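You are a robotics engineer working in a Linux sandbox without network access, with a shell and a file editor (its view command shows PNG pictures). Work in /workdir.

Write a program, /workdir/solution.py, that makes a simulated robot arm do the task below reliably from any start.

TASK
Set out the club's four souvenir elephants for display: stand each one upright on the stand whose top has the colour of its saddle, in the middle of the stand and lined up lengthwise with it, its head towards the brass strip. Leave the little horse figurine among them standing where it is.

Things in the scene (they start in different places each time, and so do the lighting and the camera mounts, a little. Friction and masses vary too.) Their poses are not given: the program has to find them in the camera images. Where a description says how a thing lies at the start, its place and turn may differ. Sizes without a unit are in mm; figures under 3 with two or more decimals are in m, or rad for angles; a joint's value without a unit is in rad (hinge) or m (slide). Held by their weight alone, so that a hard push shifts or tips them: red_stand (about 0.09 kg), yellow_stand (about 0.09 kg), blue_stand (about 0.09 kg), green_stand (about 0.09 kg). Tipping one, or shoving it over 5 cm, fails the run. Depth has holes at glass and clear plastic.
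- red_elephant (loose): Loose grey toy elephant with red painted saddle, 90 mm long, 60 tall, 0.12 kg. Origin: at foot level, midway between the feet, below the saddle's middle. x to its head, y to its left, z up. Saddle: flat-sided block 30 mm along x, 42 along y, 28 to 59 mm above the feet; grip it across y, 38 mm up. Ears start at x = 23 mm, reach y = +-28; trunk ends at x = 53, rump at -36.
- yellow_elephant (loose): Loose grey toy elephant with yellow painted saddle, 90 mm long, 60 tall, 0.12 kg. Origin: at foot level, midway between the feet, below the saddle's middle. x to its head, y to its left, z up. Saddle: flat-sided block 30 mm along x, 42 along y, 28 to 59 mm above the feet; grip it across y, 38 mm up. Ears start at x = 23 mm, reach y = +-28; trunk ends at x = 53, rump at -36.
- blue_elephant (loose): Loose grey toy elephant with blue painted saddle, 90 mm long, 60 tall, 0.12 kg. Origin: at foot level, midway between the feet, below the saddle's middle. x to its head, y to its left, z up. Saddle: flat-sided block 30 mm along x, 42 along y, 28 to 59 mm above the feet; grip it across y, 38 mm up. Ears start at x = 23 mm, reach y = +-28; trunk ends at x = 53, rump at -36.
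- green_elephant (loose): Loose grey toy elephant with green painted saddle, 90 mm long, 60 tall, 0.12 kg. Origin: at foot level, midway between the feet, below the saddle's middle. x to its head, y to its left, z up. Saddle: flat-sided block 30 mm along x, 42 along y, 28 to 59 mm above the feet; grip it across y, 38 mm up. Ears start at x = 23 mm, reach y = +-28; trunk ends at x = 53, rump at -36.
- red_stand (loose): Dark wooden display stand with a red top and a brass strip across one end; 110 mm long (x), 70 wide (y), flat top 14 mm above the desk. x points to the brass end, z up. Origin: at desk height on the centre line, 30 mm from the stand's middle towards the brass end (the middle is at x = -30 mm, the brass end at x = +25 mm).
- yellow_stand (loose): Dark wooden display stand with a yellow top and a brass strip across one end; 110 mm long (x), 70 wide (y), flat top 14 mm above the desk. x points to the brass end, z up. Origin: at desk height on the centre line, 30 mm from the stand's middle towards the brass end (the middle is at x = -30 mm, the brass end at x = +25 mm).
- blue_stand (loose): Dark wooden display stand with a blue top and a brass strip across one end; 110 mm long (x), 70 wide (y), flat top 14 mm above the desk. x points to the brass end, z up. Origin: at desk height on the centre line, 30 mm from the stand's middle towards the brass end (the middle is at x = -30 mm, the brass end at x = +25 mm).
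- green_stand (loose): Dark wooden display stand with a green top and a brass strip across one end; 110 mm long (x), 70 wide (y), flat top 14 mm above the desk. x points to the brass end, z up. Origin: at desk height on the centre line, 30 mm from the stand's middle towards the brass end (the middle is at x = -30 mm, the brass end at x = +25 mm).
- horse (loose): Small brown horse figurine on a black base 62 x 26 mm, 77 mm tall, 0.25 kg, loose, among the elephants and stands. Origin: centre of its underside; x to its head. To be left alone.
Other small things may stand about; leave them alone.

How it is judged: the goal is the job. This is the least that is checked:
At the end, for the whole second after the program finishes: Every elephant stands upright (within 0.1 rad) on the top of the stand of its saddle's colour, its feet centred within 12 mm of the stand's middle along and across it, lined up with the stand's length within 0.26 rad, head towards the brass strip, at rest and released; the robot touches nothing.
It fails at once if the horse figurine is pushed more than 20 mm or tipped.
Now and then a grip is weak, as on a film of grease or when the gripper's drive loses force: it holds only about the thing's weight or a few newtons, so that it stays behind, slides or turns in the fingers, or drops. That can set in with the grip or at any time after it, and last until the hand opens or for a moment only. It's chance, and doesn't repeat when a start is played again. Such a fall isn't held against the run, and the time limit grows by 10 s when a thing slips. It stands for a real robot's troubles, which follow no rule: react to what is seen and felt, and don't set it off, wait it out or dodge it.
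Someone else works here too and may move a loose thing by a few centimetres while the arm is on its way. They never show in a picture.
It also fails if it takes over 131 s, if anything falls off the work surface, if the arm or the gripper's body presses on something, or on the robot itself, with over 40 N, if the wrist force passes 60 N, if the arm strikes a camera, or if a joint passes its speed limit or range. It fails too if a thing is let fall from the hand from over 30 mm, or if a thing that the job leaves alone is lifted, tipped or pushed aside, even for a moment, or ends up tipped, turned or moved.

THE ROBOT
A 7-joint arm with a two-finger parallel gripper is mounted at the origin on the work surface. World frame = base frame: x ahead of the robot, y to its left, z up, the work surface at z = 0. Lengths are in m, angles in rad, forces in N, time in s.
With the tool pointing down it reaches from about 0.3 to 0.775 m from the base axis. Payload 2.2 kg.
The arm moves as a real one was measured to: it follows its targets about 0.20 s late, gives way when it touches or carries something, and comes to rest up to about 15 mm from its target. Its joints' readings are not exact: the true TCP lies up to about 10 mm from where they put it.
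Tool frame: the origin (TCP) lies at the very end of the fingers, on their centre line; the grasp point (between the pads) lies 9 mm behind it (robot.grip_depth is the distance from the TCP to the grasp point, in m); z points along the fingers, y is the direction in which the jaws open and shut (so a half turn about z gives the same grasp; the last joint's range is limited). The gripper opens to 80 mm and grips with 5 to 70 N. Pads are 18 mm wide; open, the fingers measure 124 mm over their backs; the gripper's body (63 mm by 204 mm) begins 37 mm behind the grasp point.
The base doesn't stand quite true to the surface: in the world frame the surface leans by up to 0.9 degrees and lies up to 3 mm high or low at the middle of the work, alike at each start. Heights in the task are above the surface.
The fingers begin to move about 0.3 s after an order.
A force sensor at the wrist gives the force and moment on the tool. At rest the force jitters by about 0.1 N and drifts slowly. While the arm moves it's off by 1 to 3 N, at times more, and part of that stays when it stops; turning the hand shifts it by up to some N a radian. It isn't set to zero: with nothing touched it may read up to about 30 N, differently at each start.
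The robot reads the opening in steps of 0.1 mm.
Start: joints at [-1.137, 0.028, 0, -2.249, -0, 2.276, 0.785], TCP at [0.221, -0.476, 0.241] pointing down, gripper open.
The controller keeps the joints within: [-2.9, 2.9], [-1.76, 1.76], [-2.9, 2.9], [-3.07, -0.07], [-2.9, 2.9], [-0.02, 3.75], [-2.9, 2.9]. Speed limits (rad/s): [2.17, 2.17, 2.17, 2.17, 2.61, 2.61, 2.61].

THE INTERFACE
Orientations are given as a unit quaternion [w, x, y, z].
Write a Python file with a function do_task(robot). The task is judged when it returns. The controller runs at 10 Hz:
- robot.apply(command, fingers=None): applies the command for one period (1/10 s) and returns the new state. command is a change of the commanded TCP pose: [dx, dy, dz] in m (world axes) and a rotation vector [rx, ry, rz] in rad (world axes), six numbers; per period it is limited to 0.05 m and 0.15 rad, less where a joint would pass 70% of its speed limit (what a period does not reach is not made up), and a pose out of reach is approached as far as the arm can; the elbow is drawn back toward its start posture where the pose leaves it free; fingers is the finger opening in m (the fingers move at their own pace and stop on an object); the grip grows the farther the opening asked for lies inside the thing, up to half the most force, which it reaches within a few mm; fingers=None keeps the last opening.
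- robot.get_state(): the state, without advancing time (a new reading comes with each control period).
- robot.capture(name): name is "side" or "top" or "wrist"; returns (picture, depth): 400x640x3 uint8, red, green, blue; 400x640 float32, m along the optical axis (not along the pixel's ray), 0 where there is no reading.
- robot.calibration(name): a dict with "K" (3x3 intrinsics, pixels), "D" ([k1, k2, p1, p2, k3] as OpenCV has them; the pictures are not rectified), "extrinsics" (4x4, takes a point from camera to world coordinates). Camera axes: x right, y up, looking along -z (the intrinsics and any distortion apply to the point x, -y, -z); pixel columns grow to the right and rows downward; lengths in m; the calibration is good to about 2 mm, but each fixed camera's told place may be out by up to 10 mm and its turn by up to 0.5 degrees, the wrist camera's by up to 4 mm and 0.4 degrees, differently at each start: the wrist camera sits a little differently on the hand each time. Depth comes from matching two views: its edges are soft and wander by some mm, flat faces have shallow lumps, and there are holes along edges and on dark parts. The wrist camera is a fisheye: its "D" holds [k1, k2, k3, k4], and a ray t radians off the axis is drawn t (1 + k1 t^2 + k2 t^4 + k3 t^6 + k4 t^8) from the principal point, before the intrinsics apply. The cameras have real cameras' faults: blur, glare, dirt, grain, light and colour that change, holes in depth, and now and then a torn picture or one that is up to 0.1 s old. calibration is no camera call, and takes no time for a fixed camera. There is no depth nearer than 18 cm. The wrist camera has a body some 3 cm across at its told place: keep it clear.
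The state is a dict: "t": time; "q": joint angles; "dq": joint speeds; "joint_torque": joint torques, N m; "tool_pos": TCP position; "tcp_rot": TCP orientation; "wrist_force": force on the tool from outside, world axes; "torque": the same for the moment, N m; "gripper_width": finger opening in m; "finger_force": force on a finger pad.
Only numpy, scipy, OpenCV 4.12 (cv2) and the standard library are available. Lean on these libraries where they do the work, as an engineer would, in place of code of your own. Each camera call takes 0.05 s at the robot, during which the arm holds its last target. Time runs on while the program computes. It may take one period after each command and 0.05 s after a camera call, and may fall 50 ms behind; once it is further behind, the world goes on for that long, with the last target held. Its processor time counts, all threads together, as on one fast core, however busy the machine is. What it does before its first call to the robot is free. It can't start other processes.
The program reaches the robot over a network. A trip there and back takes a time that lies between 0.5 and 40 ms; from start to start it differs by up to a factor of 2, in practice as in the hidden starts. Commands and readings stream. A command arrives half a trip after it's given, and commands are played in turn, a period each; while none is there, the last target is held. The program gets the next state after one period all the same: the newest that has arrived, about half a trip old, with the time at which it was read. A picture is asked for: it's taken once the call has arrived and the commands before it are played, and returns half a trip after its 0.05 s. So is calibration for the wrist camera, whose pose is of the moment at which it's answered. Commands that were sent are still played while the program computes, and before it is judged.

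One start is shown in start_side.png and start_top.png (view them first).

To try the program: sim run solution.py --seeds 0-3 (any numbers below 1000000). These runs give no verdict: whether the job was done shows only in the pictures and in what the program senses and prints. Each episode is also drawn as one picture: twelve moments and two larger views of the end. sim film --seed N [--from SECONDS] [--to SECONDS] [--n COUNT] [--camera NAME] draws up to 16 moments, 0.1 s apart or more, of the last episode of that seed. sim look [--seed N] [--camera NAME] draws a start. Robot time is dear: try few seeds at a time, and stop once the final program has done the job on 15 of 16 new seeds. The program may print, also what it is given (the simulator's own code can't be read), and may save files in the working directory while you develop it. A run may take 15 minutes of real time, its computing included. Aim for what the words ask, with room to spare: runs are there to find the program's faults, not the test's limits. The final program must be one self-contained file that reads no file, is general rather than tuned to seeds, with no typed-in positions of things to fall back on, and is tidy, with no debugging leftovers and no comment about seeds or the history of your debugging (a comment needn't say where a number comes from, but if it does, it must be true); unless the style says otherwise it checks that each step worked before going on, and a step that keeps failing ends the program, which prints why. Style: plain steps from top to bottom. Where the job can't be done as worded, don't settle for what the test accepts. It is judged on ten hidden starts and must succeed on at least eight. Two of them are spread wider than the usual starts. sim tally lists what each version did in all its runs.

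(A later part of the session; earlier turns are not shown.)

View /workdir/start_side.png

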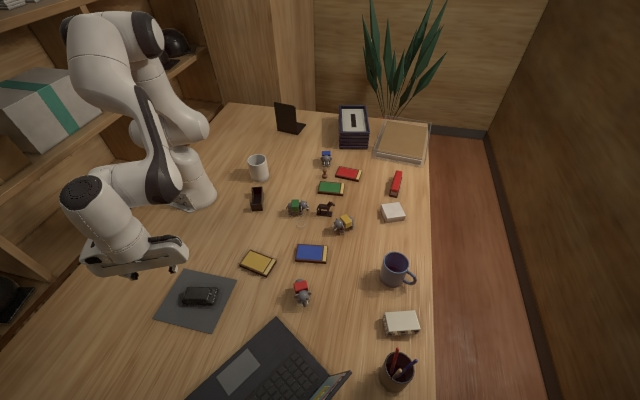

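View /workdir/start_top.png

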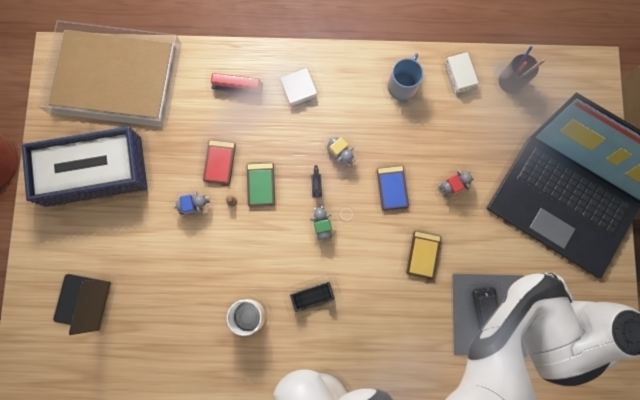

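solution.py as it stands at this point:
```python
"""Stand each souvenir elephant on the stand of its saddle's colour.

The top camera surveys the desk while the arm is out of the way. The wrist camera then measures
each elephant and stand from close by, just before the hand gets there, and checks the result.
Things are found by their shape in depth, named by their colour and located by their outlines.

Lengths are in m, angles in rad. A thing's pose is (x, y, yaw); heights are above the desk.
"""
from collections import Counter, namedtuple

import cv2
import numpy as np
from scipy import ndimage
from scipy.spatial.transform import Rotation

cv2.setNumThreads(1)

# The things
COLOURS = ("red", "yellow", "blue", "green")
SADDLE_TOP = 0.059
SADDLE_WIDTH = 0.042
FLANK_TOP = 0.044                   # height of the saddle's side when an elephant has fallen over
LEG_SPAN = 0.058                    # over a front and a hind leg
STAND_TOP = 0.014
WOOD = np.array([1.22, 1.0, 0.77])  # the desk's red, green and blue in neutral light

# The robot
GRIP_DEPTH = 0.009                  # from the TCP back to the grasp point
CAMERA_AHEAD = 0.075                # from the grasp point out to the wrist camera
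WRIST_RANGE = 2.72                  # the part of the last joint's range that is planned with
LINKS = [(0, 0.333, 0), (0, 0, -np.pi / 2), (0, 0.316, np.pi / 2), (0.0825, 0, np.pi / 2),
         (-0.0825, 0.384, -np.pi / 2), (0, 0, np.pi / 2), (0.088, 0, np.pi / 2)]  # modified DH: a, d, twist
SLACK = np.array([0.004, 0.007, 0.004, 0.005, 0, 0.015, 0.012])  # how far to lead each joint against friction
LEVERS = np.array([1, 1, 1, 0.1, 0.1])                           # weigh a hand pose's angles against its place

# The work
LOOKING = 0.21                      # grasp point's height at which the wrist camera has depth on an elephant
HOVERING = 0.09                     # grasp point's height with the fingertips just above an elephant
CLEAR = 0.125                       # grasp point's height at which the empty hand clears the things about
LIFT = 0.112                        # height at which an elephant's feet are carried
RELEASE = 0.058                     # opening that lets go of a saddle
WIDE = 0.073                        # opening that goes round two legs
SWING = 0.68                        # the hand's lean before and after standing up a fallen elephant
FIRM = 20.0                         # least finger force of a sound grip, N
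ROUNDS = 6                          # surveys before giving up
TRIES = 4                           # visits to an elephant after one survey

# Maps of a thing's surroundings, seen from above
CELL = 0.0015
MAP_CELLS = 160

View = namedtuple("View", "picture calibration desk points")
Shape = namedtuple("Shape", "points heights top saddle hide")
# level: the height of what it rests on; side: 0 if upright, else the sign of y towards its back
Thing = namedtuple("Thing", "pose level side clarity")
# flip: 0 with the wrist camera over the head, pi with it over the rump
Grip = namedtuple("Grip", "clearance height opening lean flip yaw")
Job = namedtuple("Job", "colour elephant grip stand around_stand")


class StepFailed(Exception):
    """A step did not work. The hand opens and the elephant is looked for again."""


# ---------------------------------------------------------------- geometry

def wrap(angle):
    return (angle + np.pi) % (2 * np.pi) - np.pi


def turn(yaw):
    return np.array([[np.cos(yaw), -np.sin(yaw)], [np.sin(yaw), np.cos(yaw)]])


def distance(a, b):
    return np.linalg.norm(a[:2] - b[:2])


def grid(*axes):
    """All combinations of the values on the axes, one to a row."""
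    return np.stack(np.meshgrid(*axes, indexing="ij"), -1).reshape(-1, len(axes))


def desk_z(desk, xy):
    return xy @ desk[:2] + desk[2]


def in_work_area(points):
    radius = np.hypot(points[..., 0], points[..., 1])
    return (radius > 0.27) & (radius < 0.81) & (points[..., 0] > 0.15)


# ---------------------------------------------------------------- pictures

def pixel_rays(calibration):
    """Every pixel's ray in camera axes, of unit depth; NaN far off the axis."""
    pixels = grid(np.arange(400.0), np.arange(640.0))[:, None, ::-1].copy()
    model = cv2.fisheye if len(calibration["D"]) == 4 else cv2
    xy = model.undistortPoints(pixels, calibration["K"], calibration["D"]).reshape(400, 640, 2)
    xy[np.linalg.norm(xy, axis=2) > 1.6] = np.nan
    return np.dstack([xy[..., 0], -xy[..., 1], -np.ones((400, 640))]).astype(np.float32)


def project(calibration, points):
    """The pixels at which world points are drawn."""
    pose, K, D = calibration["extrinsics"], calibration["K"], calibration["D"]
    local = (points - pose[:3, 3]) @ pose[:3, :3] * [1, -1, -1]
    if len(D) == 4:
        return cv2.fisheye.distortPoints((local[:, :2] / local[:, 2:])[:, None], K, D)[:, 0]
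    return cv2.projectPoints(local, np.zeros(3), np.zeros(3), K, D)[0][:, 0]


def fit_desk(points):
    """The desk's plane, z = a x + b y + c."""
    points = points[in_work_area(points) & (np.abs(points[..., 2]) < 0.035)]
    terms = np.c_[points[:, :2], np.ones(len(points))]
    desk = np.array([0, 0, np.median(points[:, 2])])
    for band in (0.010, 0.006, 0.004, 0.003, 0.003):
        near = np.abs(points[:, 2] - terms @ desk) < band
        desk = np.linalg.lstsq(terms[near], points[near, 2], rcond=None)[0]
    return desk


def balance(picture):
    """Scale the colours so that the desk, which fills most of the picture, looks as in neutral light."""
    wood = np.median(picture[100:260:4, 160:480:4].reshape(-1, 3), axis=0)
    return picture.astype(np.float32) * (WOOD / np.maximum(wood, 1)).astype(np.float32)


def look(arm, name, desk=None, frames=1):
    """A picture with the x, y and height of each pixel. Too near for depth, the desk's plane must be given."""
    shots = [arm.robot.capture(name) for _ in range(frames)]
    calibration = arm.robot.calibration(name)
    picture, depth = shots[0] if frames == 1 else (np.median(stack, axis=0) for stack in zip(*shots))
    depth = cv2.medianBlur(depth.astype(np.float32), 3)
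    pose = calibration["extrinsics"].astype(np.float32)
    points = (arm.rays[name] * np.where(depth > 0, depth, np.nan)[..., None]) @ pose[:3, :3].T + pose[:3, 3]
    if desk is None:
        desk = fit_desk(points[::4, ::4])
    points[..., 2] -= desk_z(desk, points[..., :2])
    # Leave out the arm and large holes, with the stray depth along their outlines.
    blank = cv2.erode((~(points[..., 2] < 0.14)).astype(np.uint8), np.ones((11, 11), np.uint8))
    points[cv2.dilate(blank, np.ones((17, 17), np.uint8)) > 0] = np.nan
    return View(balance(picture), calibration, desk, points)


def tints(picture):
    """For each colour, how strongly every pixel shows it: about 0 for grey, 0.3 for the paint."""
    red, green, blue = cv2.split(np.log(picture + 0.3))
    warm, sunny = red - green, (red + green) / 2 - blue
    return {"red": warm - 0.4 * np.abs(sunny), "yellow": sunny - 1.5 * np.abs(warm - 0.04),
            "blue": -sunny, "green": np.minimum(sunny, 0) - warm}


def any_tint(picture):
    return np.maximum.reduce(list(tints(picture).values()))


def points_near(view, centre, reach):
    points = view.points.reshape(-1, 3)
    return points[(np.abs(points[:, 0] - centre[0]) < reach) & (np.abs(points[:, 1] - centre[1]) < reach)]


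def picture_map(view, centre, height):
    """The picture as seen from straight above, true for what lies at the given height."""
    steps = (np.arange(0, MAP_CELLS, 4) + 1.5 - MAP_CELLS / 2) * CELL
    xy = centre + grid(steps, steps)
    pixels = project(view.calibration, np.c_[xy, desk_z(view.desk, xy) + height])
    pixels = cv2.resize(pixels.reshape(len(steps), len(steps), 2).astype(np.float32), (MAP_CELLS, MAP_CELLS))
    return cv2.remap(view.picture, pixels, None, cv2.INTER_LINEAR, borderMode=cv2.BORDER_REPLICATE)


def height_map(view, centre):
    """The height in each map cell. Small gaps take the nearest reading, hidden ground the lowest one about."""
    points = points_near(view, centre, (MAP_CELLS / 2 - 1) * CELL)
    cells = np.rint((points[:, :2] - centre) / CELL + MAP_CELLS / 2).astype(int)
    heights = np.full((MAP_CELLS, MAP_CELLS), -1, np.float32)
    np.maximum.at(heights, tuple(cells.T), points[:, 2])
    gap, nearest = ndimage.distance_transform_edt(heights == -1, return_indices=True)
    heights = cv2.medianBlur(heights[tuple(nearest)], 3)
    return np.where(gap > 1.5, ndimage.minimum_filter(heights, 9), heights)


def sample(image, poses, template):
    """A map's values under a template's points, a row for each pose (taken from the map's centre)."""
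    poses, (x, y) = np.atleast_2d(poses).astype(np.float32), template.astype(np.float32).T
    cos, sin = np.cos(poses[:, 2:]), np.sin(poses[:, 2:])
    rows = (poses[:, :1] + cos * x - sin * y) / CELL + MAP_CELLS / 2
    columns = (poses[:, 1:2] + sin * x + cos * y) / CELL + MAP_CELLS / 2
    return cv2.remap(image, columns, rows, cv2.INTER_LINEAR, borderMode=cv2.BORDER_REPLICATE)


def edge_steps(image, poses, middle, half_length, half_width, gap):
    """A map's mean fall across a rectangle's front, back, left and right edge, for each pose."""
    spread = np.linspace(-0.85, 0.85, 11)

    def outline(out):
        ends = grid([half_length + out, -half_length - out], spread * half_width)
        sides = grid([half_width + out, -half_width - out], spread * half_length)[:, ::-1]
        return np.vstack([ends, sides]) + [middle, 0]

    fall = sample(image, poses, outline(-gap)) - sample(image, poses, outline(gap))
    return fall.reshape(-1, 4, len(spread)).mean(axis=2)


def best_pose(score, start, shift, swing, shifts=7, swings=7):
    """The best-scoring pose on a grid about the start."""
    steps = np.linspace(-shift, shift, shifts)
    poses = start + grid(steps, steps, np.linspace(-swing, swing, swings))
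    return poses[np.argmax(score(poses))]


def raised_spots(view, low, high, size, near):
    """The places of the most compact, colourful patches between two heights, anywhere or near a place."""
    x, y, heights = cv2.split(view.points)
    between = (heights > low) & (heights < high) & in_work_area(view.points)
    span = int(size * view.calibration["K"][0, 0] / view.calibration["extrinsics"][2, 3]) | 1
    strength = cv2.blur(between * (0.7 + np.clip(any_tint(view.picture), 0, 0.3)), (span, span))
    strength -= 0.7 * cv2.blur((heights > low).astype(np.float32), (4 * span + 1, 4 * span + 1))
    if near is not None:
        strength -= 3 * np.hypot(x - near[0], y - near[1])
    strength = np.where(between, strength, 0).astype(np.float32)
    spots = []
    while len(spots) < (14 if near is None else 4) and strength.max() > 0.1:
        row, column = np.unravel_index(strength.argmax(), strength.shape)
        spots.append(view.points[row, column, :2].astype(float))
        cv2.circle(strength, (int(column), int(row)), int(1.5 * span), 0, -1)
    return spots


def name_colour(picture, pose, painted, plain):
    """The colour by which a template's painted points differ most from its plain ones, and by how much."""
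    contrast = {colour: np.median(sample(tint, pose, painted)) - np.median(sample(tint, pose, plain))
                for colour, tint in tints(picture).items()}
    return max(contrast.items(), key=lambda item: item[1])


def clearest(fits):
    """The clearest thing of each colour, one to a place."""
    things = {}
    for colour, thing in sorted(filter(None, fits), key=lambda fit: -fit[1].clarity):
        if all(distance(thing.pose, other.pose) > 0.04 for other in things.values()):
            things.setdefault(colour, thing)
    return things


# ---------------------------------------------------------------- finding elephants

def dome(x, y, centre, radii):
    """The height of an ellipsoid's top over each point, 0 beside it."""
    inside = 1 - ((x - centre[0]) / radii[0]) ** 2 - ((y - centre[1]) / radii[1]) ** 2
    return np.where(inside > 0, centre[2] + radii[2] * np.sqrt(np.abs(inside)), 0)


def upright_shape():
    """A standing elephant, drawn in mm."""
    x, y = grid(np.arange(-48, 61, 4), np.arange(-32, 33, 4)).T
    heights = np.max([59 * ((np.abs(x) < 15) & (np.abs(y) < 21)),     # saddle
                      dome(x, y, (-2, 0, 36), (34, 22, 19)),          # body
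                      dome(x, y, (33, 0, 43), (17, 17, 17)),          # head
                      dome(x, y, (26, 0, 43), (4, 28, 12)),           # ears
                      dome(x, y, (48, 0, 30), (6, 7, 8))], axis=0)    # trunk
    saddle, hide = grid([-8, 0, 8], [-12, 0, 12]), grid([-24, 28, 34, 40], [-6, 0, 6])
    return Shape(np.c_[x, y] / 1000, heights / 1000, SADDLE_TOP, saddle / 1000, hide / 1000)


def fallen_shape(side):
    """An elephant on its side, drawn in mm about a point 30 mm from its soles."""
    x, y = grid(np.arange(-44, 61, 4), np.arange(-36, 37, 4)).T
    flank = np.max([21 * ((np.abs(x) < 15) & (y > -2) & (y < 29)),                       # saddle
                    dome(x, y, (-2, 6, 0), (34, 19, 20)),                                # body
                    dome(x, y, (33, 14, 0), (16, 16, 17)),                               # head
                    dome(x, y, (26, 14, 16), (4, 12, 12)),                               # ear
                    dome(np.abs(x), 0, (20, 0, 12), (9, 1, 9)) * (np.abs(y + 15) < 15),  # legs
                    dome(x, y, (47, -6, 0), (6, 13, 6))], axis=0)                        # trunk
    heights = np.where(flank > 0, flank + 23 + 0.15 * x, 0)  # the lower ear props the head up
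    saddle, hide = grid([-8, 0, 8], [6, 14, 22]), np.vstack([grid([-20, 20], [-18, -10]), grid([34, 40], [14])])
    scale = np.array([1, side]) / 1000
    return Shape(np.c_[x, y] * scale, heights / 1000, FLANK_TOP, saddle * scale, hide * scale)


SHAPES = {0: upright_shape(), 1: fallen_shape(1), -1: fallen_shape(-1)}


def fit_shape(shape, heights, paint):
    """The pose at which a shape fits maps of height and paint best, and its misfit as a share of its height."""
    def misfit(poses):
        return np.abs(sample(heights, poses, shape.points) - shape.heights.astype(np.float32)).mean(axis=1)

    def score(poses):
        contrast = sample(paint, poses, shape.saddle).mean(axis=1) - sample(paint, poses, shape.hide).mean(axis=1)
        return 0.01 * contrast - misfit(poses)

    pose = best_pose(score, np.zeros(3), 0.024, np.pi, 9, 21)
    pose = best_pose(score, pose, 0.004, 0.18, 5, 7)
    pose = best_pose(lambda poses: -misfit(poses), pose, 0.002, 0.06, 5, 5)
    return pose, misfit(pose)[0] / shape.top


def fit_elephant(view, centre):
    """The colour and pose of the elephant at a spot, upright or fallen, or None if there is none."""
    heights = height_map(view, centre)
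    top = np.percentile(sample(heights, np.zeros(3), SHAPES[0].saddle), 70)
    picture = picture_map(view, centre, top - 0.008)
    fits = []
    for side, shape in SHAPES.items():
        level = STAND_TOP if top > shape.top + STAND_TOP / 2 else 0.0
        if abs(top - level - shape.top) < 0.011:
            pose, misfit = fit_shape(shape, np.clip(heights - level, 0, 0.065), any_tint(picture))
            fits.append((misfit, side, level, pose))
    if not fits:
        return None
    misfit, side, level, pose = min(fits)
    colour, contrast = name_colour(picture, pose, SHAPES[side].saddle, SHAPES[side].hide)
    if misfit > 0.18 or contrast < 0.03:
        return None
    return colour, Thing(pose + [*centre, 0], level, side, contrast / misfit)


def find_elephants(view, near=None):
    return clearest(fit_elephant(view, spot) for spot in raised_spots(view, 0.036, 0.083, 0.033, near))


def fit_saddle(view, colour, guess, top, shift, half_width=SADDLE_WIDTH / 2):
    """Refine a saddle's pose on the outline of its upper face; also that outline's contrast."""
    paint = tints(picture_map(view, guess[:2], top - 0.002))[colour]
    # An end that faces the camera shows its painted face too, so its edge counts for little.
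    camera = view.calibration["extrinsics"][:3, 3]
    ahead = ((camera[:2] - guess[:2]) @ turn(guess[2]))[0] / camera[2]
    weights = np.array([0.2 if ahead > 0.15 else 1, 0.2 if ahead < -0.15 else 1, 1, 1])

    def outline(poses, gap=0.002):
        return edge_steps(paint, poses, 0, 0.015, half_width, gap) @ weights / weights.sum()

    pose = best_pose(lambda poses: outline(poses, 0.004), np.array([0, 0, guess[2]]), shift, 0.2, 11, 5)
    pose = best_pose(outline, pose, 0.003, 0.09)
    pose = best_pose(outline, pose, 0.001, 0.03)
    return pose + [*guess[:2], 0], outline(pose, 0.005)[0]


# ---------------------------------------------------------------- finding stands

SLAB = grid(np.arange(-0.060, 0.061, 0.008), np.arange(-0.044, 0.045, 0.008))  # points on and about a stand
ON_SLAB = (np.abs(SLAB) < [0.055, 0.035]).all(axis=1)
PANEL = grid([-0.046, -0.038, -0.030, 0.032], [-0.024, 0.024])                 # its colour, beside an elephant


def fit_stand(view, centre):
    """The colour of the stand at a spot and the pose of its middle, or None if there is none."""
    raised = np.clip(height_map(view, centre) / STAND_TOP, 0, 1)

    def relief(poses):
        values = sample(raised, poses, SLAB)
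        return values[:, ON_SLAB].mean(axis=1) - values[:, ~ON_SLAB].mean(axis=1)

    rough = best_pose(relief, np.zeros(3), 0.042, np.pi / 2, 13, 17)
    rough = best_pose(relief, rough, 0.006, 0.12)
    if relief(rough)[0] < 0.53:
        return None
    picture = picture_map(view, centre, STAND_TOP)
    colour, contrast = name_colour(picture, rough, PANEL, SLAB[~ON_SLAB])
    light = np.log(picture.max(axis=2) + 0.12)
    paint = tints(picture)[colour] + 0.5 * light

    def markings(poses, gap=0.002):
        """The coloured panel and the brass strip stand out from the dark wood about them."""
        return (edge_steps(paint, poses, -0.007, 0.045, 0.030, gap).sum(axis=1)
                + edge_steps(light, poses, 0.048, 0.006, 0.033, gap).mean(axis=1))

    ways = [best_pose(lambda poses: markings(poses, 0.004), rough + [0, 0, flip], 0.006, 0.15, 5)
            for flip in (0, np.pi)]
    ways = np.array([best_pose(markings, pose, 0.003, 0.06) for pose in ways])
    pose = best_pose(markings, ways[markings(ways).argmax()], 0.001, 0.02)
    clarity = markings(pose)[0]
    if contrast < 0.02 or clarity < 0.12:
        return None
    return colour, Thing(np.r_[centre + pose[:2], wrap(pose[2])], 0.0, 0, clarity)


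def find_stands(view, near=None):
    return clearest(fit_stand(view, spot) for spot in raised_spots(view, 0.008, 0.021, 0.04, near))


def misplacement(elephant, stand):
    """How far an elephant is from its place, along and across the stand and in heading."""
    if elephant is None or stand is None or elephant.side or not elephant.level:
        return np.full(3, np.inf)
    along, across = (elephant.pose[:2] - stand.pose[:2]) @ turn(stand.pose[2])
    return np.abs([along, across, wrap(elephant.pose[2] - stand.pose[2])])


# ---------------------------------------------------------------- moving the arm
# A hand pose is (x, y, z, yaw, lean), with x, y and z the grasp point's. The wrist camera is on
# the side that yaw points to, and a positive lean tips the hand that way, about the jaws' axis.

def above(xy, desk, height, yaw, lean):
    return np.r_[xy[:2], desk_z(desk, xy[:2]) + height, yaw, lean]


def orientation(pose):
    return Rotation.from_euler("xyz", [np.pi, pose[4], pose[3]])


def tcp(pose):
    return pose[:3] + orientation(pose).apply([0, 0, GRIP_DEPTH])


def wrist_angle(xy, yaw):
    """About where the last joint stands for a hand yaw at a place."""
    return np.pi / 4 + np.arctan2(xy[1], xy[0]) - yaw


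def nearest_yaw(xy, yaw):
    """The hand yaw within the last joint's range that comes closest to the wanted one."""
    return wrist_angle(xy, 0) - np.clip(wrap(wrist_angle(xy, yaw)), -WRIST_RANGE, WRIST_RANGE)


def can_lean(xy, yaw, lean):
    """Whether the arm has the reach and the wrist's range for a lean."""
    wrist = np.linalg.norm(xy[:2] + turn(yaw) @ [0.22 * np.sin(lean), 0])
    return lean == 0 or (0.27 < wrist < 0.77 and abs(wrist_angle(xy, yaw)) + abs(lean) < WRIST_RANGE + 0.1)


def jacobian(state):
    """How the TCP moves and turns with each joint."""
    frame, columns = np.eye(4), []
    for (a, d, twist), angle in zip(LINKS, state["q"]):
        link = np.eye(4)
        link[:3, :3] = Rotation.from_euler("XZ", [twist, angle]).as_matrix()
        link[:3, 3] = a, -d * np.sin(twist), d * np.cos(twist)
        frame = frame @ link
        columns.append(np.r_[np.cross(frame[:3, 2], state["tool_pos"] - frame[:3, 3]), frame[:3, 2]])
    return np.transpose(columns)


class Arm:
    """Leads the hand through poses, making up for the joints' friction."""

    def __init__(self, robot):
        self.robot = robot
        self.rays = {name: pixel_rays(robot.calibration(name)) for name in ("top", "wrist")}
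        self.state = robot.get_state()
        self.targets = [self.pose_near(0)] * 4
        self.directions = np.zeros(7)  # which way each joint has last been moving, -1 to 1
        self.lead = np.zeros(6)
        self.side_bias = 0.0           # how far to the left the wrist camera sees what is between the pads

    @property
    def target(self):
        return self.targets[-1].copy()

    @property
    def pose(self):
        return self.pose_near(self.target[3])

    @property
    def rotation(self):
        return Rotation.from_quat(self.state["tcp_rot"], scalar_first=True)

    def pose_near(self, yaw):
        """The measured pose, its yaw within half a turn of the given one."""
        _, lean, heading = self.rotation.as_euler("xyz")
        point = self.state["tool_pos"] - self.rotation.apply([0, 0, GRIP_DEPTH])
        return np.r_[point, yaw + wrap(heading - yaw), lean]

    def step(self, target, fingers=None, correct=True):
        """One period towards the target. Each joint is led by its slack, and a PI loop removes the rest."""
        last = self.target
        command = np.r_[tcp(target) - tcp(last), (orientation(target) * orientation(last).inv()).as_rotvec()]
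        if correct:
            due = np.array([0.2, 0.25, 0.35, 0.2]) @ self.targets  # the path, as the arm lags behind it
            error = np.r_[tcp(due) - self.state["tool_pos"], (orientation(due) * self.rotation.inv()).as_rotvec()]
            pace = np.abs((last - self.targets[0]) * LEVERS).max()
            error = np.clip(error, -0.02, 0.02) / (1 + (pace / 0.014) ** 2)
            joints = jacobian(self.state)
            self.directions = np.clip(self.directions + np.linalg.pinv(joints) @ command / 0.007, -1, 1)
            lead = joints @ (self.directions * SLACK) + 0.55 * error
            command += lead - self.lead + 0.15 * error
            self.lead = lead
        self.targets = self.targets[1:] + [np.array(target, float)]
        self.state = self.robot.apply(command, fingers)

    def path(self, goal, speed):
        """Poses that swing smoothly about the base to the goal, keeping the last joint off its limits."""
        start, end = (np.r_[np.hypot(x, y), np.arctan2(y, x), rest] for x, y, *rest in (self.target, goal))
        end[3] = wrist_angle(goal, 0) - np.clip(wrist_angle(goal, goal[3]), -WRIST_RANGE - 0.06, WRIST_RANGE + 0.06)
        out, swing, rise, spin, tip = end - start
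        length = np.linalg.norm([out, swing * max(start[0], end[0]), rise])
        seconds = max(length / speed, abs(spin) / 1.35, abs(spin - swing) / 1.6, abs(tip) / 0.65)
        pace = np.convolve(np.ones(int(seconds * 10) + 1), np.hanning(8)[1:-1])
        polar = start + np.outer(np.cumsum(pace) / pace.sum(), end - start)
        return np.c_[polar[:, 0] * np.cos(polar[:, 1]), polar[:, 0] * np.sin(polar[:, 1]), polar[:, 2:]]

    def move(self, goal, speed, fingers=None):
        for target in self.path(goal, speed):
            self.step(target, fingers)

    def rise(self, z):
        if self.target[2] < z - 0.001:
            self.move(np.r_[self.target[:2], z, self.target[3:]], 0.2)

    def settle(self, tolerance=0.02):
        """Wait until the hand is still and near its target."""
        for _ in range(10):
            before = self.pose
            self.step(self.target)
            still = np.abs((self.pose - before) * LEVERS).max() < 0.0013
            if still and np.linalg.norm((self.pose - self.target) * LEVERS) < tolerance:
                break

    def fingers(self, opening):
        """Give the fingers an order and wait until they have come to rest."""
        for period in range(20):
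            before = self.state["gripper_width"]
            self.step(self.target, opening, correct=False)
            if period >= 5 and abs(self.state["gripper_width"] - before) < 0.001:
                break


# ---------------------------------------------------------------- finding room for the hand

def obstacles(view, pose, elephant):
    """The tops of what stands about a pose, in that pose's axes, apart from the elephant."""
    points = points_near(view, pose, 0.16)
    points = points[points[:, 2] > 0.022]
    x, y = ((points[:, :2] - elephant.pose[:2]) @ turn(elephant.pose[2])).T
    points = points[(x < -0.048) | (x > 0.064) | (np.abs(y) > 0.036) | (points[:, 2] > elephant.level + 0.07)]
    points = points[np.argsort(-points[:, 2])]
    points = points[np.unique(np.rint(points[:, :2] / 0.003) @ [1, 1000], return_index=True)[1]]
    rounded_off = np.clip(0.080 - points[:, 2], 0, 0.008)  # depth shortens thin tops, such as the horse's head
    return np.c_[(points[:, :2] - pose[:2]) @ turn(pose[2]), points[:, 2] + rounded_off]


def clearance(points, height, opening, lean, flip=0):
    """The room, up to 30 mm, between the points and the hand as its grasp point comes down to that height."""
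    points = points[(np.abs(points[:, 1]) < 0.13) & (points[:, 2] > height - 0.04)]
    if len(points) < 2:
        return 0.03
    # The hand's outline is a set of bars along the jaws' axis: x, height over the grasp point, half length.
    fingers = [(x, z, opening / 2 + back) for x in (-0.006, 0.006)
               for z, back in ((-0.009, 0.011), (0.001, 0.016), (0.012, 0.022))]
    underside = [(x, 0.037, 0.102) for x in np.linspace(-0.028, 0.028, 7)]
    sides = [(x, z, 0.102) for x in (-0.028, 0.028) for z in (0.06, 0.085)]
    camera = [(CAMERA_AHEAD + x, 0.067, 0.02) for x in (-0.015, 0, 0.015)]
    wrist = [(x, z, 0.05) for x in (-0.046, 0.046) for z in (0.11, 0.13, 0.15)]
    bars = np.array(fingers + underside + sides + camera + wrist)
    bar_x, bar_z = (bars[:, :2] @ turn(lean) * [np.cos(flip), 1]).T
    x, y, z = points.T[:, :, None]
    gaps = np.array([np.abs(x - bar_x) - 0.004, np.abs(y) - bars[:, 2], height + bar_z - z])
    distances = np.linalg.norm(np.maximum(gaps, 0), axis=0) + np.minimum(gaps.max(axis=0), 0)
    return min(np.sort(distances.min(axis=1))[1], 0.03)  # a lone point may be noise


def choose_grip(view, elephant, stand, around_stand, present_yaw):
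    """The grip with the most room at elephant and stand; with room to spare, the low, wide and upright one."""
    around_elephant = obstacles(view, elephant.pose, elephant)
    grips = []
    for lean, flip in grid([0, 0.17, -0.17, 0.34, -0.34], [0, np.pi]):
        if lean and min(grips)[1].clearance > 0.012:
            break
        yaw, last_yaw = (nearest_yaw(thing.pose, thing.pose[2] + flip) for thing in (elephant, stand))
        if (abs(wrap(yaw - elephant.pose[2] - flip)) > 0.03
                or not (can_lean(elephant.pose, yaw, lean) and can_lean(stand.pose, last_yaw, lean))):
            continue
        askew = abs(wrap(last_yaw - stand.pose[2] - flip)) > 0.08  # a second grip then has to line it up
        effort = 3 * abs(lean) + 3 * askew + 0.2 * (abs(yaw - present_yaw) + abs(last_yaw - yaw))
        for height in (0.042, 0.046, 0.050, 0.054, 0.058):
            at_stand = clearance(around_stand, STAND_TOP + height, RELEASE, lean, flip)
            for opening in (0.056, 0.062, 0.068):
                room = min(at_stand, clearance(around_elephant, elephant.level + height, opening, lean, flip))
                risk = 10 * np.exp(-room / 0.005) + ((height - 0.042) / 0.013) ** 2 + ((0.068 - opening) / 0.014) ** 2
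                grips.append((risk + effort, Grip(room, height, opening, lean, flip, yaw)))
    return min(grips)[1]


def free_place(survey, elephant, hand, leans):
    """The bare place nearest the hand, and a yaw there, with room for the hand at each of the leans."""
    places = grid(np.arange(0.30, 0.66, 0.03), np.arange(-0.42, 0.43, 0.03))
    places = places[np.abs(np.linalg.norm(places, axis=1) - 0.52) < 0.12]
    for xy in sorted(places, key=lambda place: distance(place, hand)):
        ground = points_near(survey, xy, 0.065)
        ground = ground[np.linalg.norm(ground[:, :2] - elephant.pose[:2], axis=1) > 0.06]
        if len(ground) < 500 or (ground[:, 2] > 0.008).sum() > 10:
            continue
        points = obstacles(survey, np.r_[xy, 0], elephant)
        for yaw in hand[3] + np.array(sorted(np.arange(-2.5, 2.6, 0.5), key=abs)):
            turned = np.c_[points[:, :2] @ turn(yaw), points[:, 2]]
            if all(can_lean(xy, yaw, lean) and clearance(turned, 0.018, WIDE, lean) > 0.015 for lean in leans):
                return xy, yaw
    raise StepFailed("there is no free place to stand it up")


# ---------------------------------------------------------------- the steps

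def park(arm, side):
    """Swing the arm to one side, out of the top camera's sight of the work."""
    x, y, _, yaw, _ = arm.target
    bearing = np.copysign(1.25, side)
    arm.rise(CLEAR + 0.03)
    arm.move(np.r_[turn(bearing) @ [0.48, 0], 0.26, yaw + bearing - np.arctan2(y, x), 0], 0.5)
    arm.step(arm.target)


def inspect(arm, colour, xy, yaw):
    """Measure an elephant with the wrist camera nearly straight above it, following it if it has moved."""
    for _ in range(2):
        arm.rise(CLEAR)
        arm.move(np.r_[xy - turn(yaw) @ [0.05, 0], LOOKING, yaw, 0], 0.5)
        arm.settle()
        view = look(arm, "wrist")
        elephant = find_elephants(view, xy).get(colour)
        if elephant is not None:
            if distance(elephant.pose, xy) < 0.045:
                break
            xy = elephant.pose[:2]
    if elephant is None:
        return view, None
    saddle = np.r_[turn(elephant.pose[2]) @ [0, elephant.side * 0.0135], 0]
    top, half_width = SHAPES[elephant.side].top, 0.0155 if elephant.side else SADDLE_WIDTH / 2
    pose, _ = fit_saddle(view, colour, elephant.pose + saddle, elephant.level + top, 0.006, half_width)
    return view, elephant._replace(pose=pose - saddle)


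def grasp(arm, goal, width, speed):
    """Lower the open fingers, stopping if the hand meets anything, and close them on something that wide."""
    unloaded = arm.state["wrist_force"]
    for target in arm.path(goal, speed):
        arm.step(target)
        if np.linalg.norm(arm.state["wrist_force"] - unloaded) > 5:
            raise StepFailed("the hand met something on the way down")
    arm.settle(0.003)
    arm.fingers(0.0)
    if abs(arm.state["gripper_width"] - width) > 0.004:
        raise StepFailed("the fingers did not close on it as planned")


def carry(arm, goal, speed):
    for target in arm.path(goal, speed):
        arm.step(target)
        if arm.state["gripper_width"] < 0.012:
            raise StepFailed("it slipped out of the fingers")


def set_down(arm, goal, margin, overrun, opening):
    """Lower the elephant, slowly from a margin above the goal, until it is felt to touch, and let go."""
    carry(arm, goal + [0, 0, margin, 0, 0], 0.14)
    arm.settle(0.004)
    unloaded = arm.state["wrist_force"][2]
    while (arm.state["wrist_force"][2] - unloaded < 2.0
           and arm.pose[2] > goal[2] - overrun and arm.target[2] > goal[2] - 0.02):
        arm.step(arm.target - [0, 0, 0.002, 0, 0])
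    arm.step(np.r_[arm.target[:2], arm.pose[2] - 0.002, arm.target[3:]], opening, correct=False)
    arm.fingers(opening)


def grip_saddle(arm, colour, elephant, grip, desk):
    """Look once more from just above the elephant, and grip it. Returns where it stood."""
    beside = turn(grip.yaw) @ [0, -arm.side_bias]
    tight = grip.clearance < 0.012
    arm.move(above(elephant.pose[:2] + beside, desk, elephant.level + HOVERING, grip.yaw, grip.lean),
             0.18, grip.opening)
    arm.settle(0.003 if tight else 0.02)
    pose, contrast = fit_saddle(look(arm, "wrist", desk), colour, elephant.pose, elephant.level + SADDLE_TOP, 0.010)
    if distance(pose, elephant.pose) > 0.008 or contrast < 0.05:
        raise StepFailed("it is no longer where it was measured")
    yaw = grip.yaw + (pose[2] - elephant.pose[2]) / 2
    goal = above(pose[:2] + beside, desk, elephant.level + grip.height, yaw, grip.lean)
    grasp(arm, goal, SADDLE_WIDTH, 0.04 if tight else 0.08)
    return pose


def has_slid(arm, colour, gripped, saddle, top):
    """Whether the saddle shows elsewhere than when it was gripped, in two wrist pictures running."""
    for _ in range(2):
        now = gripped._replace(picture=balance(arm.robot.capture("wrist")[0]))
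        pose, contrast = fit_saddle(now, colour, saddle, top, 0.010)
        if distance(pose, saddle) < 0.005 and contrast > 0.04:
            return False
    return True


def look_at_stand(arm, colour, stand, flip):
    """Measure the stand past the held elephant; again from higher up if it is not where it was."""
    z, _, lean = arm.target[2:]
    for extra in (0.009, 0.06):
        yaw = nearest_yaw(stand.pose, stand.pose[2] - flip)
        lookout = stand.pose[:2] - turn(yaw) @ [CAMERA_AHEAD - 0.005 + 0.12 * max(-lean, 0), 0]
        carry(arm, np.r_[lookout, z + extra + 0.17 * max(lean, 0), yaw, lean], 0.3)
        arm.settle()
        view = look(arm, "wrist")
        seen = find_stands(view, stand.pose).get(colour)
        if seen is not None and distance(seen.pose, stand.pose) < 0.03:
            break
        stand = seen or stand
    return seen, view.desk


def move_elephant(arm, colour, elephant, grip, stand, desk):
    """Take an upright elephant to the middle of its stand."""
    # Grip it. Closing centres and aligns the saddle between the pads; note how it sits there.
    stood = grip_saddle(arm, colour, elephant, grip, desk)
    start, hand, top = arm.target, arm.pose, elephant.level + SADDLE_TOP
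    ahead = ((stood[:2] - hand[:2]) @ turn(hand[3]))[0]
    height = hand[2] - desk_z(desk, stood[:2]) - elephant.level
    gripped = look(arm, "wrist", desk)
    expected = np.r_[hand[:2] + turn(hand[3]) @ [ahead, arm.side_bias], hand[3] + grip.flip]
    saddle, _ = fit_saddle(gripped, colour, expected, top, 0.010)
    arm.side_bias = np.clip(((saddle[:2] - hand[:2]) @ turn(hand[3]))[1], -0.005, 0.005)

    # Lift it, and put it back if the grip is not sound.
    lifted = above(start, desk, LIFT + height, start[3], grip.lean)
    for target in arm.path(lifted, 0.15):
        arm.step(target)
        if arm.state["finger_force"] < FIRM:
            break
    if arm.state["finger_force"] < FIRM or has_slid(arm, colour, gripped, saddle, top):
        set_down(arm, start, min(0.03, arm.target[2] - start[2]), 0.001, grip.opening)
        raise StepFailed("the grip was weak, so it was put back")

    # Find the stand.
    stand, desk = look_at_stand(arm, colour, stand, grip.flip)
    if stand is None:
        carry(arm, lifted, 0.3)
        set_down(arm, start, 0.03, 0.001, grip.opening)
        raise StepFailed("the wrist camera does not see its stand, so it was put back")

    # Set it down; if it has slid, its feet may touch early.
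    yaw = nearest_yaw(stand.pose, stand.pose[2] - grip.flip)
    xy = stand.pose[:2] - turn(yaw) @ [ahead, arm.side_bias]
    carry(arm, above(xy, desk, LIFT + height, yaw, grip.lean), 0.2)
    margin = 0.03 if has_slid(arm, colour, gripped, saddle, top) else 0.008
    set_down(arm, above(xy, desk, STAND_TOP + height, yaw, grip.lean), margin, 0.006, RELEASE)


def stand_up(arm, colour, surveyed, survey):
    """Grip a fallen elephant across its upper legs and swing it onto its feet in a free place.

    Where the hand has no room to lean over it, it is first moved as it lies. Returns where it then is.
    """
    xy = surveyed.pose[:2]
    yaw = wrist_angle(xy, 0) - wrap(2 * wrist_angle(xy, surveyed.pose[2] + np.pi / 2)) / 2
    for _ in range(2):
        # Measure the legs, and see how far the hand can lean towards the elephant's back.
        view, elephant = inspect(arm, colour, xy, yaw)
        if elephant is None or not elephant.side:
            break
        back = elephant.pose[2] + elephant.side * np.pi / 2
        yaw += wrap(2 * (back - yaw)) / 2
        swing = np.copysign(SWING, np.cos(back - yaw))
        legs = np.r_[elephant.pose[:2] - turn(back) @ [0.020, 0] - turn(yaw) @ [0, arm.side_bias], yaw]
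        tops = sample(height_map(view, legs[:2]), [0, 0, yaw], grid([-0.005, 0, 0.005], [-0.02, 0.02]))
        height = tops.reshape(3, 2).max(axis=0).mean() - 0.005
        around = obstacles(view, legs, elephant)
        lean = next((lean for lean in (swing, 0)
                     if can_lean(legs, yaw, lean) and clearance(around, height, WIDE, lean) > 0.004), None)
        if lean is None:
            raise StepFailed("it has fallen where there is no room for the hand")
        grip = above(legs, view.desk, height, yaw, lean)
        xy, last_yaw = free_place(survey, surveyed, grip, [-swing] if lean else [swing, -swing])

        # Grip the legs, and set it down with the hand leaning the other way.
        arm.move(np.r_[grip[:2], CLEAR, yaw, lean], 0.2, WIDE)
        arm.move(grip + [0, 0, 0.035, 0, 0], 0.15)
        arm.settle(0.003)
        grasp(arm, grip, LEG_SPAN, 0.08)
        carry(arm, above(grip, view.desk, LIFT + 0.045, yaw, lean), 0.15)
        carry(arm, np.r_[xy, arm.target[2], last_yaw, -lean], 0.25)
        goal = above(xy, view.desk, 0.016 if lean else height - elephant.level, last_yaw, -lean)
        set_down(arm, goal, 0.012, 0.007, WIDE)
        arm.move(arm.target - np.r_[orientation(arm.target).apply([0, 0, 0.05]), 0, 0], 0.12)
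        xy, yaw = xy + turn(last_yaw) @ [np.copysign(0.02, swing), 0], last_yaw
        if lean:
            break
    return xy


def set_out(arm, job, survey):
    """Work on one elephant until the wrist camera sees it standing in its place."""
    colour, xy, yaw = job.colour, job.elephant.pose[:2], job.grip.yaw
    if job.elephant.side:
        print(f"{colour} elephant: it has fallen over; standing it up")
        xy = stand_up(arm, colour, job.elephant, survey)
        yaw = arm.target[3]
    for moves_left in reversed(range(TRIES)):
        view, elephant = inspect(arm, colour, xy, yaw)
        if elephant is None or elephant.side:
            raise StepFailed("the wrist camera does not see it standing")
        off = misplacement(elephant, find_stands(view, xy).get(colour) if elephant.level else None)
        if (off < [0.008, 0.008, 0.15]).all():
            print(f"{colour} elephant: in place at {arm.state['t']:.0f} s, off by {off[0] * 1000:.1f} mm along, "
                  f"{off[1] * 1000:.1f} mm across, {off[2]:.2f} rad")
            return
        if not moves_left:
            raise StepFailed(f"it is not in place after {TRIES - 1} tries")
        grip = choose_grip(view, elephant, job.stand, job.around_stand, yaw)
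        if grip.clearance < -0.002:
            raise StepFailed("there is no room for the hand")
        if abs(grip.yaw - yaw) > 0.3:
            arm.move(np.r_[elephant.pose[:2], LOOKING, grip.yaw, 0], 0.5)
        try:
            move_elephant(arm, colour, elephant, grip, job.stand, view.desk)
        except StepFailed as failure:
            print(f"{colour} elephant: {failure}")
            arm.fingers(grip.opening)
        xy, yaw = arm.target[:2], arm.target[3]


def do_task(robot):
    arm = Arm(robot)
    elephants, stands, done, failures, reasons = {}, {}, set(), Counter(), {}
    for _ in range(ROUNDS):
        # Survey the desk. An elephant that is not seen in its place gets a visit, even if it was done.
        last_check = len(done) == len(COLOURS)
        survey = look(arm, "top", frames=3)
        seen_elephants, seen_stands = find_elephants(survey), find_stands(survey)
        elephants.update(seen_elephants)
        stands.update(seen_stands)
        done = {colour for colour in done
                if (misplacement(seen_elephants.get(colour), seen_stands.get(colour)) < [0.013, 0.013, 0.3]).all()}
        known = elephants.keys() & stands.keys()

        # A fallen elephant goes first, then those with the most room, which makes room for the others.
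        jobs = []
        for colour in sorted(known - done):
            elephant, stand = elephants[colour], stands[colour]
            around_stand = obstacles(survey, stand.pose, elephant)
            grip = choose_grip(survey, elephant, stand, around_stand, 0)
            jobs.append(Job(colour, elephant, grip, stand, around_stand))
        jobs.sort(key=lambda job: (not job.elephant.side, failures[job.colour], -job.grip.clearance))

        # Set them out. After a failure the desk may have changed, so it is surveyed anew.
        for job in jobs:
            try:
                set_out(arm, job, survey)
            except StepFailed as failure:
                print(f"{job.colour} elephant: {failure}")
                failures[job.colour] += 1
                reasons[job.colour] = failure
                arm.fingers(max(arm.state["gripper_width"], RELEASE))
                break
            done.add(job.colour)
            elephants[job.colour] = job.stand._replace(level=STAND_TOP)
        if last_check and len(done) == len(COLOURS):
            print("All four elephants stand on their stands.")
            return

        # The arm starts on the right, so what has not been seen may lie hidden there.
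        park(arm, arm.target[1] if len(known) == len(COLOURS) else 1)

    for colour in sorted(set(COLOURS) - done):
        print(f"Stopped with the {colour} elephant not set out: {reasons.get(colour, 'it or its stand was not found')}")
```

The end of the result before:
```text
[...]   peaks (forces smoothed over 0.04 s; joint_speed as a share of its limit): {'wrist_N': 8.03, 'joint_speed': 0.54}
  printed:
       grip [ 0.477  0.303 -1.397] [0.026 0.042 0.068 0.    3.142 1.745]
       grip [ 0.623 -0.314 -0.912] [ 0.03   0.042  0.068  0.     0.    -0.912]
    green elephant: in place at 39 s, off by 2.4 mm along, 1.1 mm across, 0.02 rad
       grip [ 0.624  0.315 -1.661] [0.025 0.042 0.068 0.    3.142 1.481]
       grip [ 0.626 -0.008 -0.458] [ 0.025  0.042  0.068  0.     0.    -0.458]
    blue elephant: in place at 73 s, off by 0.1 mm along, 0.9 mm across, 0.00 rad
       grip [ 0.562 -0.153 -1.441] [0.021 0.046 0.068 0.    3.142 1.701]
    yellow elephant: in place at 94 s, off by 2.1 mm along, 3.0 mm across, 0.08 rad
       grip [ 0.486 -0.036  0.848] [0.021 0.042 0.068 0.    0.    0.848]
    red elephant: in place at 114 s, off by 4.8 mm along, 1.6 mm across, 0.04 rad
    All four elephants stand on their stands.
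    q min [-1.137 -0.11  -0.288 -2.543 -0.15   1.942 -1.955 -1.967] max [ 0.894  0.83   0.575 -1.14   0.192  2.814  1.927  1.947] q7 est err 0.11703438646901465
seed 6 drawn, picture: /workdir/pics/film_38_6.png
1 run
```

```bash
cd /workdir; sed -i 's/^WRIST_RANGE = 2.72 /WRIST_RANGE = 2.68 /' solution.py; sim run solution.py --seeds 100-103 | cut -c1-220
```

```text
seed 100: ran (102.8 s, 2.49 s of it while the program computed)
  peaks (forces smoothed over 0.04 s; joint_speed as a share of its limit): {'wrist_N': 8.04, 'joint_speed': 0.6}
  printed:
    yellow elephant: in place at 35 s, off by 1.9 mm along, 2.7 mm across, 0.01 rad
    green elephant: in place at 53 s, off by 0.9 mm along, 1.6 mm across, 0.00 rad
    red elephant: in place at 70 s, off by 0.3 mm along, 3.2 mm across, 0.06 rad
    blue elephant: the grip was weak, so it was put back
    blue elephant: in place at 98 s, off by 2.5 mm along, 5.4 mm across, 0.01 rad
    All four elephants stand on their stands.
seed 101: ran (81.54 s, 2.46 s of it while the program computed)
  peaks (forces smoothed over 0.04 s; joint_speed as a share of its limit): {'wrist_N': 4.46, 'joint_speed': 0.59}
  printed:
    red elephant: in place at 19 s, off by 1.9 mm along, 0.8 mm across, 0.02 rad
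    blue elephant: in place at 39 s, off by 3.8 mm along, 4.2 mm across, 0.01 rad
    green elephant: in place at 58 s, off by 0.2 mm along, 2.2 mm across, 0.01 rad
    yellow elephant: in place at 78 s, off by 1.3 mm along, 2.4 mm across, 0.00 rad
    All four elephants stand on their stands.
seed 102: ran (77.18 s, 2.48 s of it while the program computed)
  peaks (forces smoothed over 0.04 s; joint_speed as a share of its limit): {'wrist_N': 6.87, 'joint_speed': 0.67}; upsets: ['red_elephant was moved 26 mm at 3.3 s']
  printed:
    yellow elephant: in place at 19 s, off by 4.2 mm along, 1.9 mm across, 0.01 rad
    green elephant: in place at 36 s, off by 2.3 mm along, 3.2 mm across, 0.00 rad
    blue elephant: in place at 53 s, off by 3.7 mm along, 2.4 mm across, 0.00 rad
    red elephant: in place at 74 s, off by 0.4 mm along, 4.0 mm across, 0.00 rad
    All four elephants stand on their stands.
seed 103: ran (74.77 s, 2.51 s of it while the program computed)
  peaks (forces smoothed over 0.04 s; joint_speed as a share of its limit): {'wrist_N': 5.86, 'joint_speed': 0.59}; upsets: ['red_elephant was moved 18 mm at 20.1 s']
  printed:
    blue elephant: in place at 19 s, off by 2.7 mm along, 0.9 mm across, 0.02 rad
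    yellow elephant: in place at 36 s, off by 1.6 mm along, 2.5 mm across, 0.00 rad
    red elephant: in place at 55 s, off by 1.3 mm along, 0.8 mm across, 0.02 rad
    green elephant: in place at 71 s, off by 0.4 mm along, 1.0 mm across, 0.00 rad
    All four elephants stand on their stands.
seed 100 drawn, picture: /workdir/pics/film_42_100.png
seed 101 drawn, picture: /workdir/pics/film_42_101.png
seed 102 drawn, picture: /workdir/pics/film_42_102.png
seed 103 drawn, picture: /workdir/pics/film_42_103.png
4 run
```

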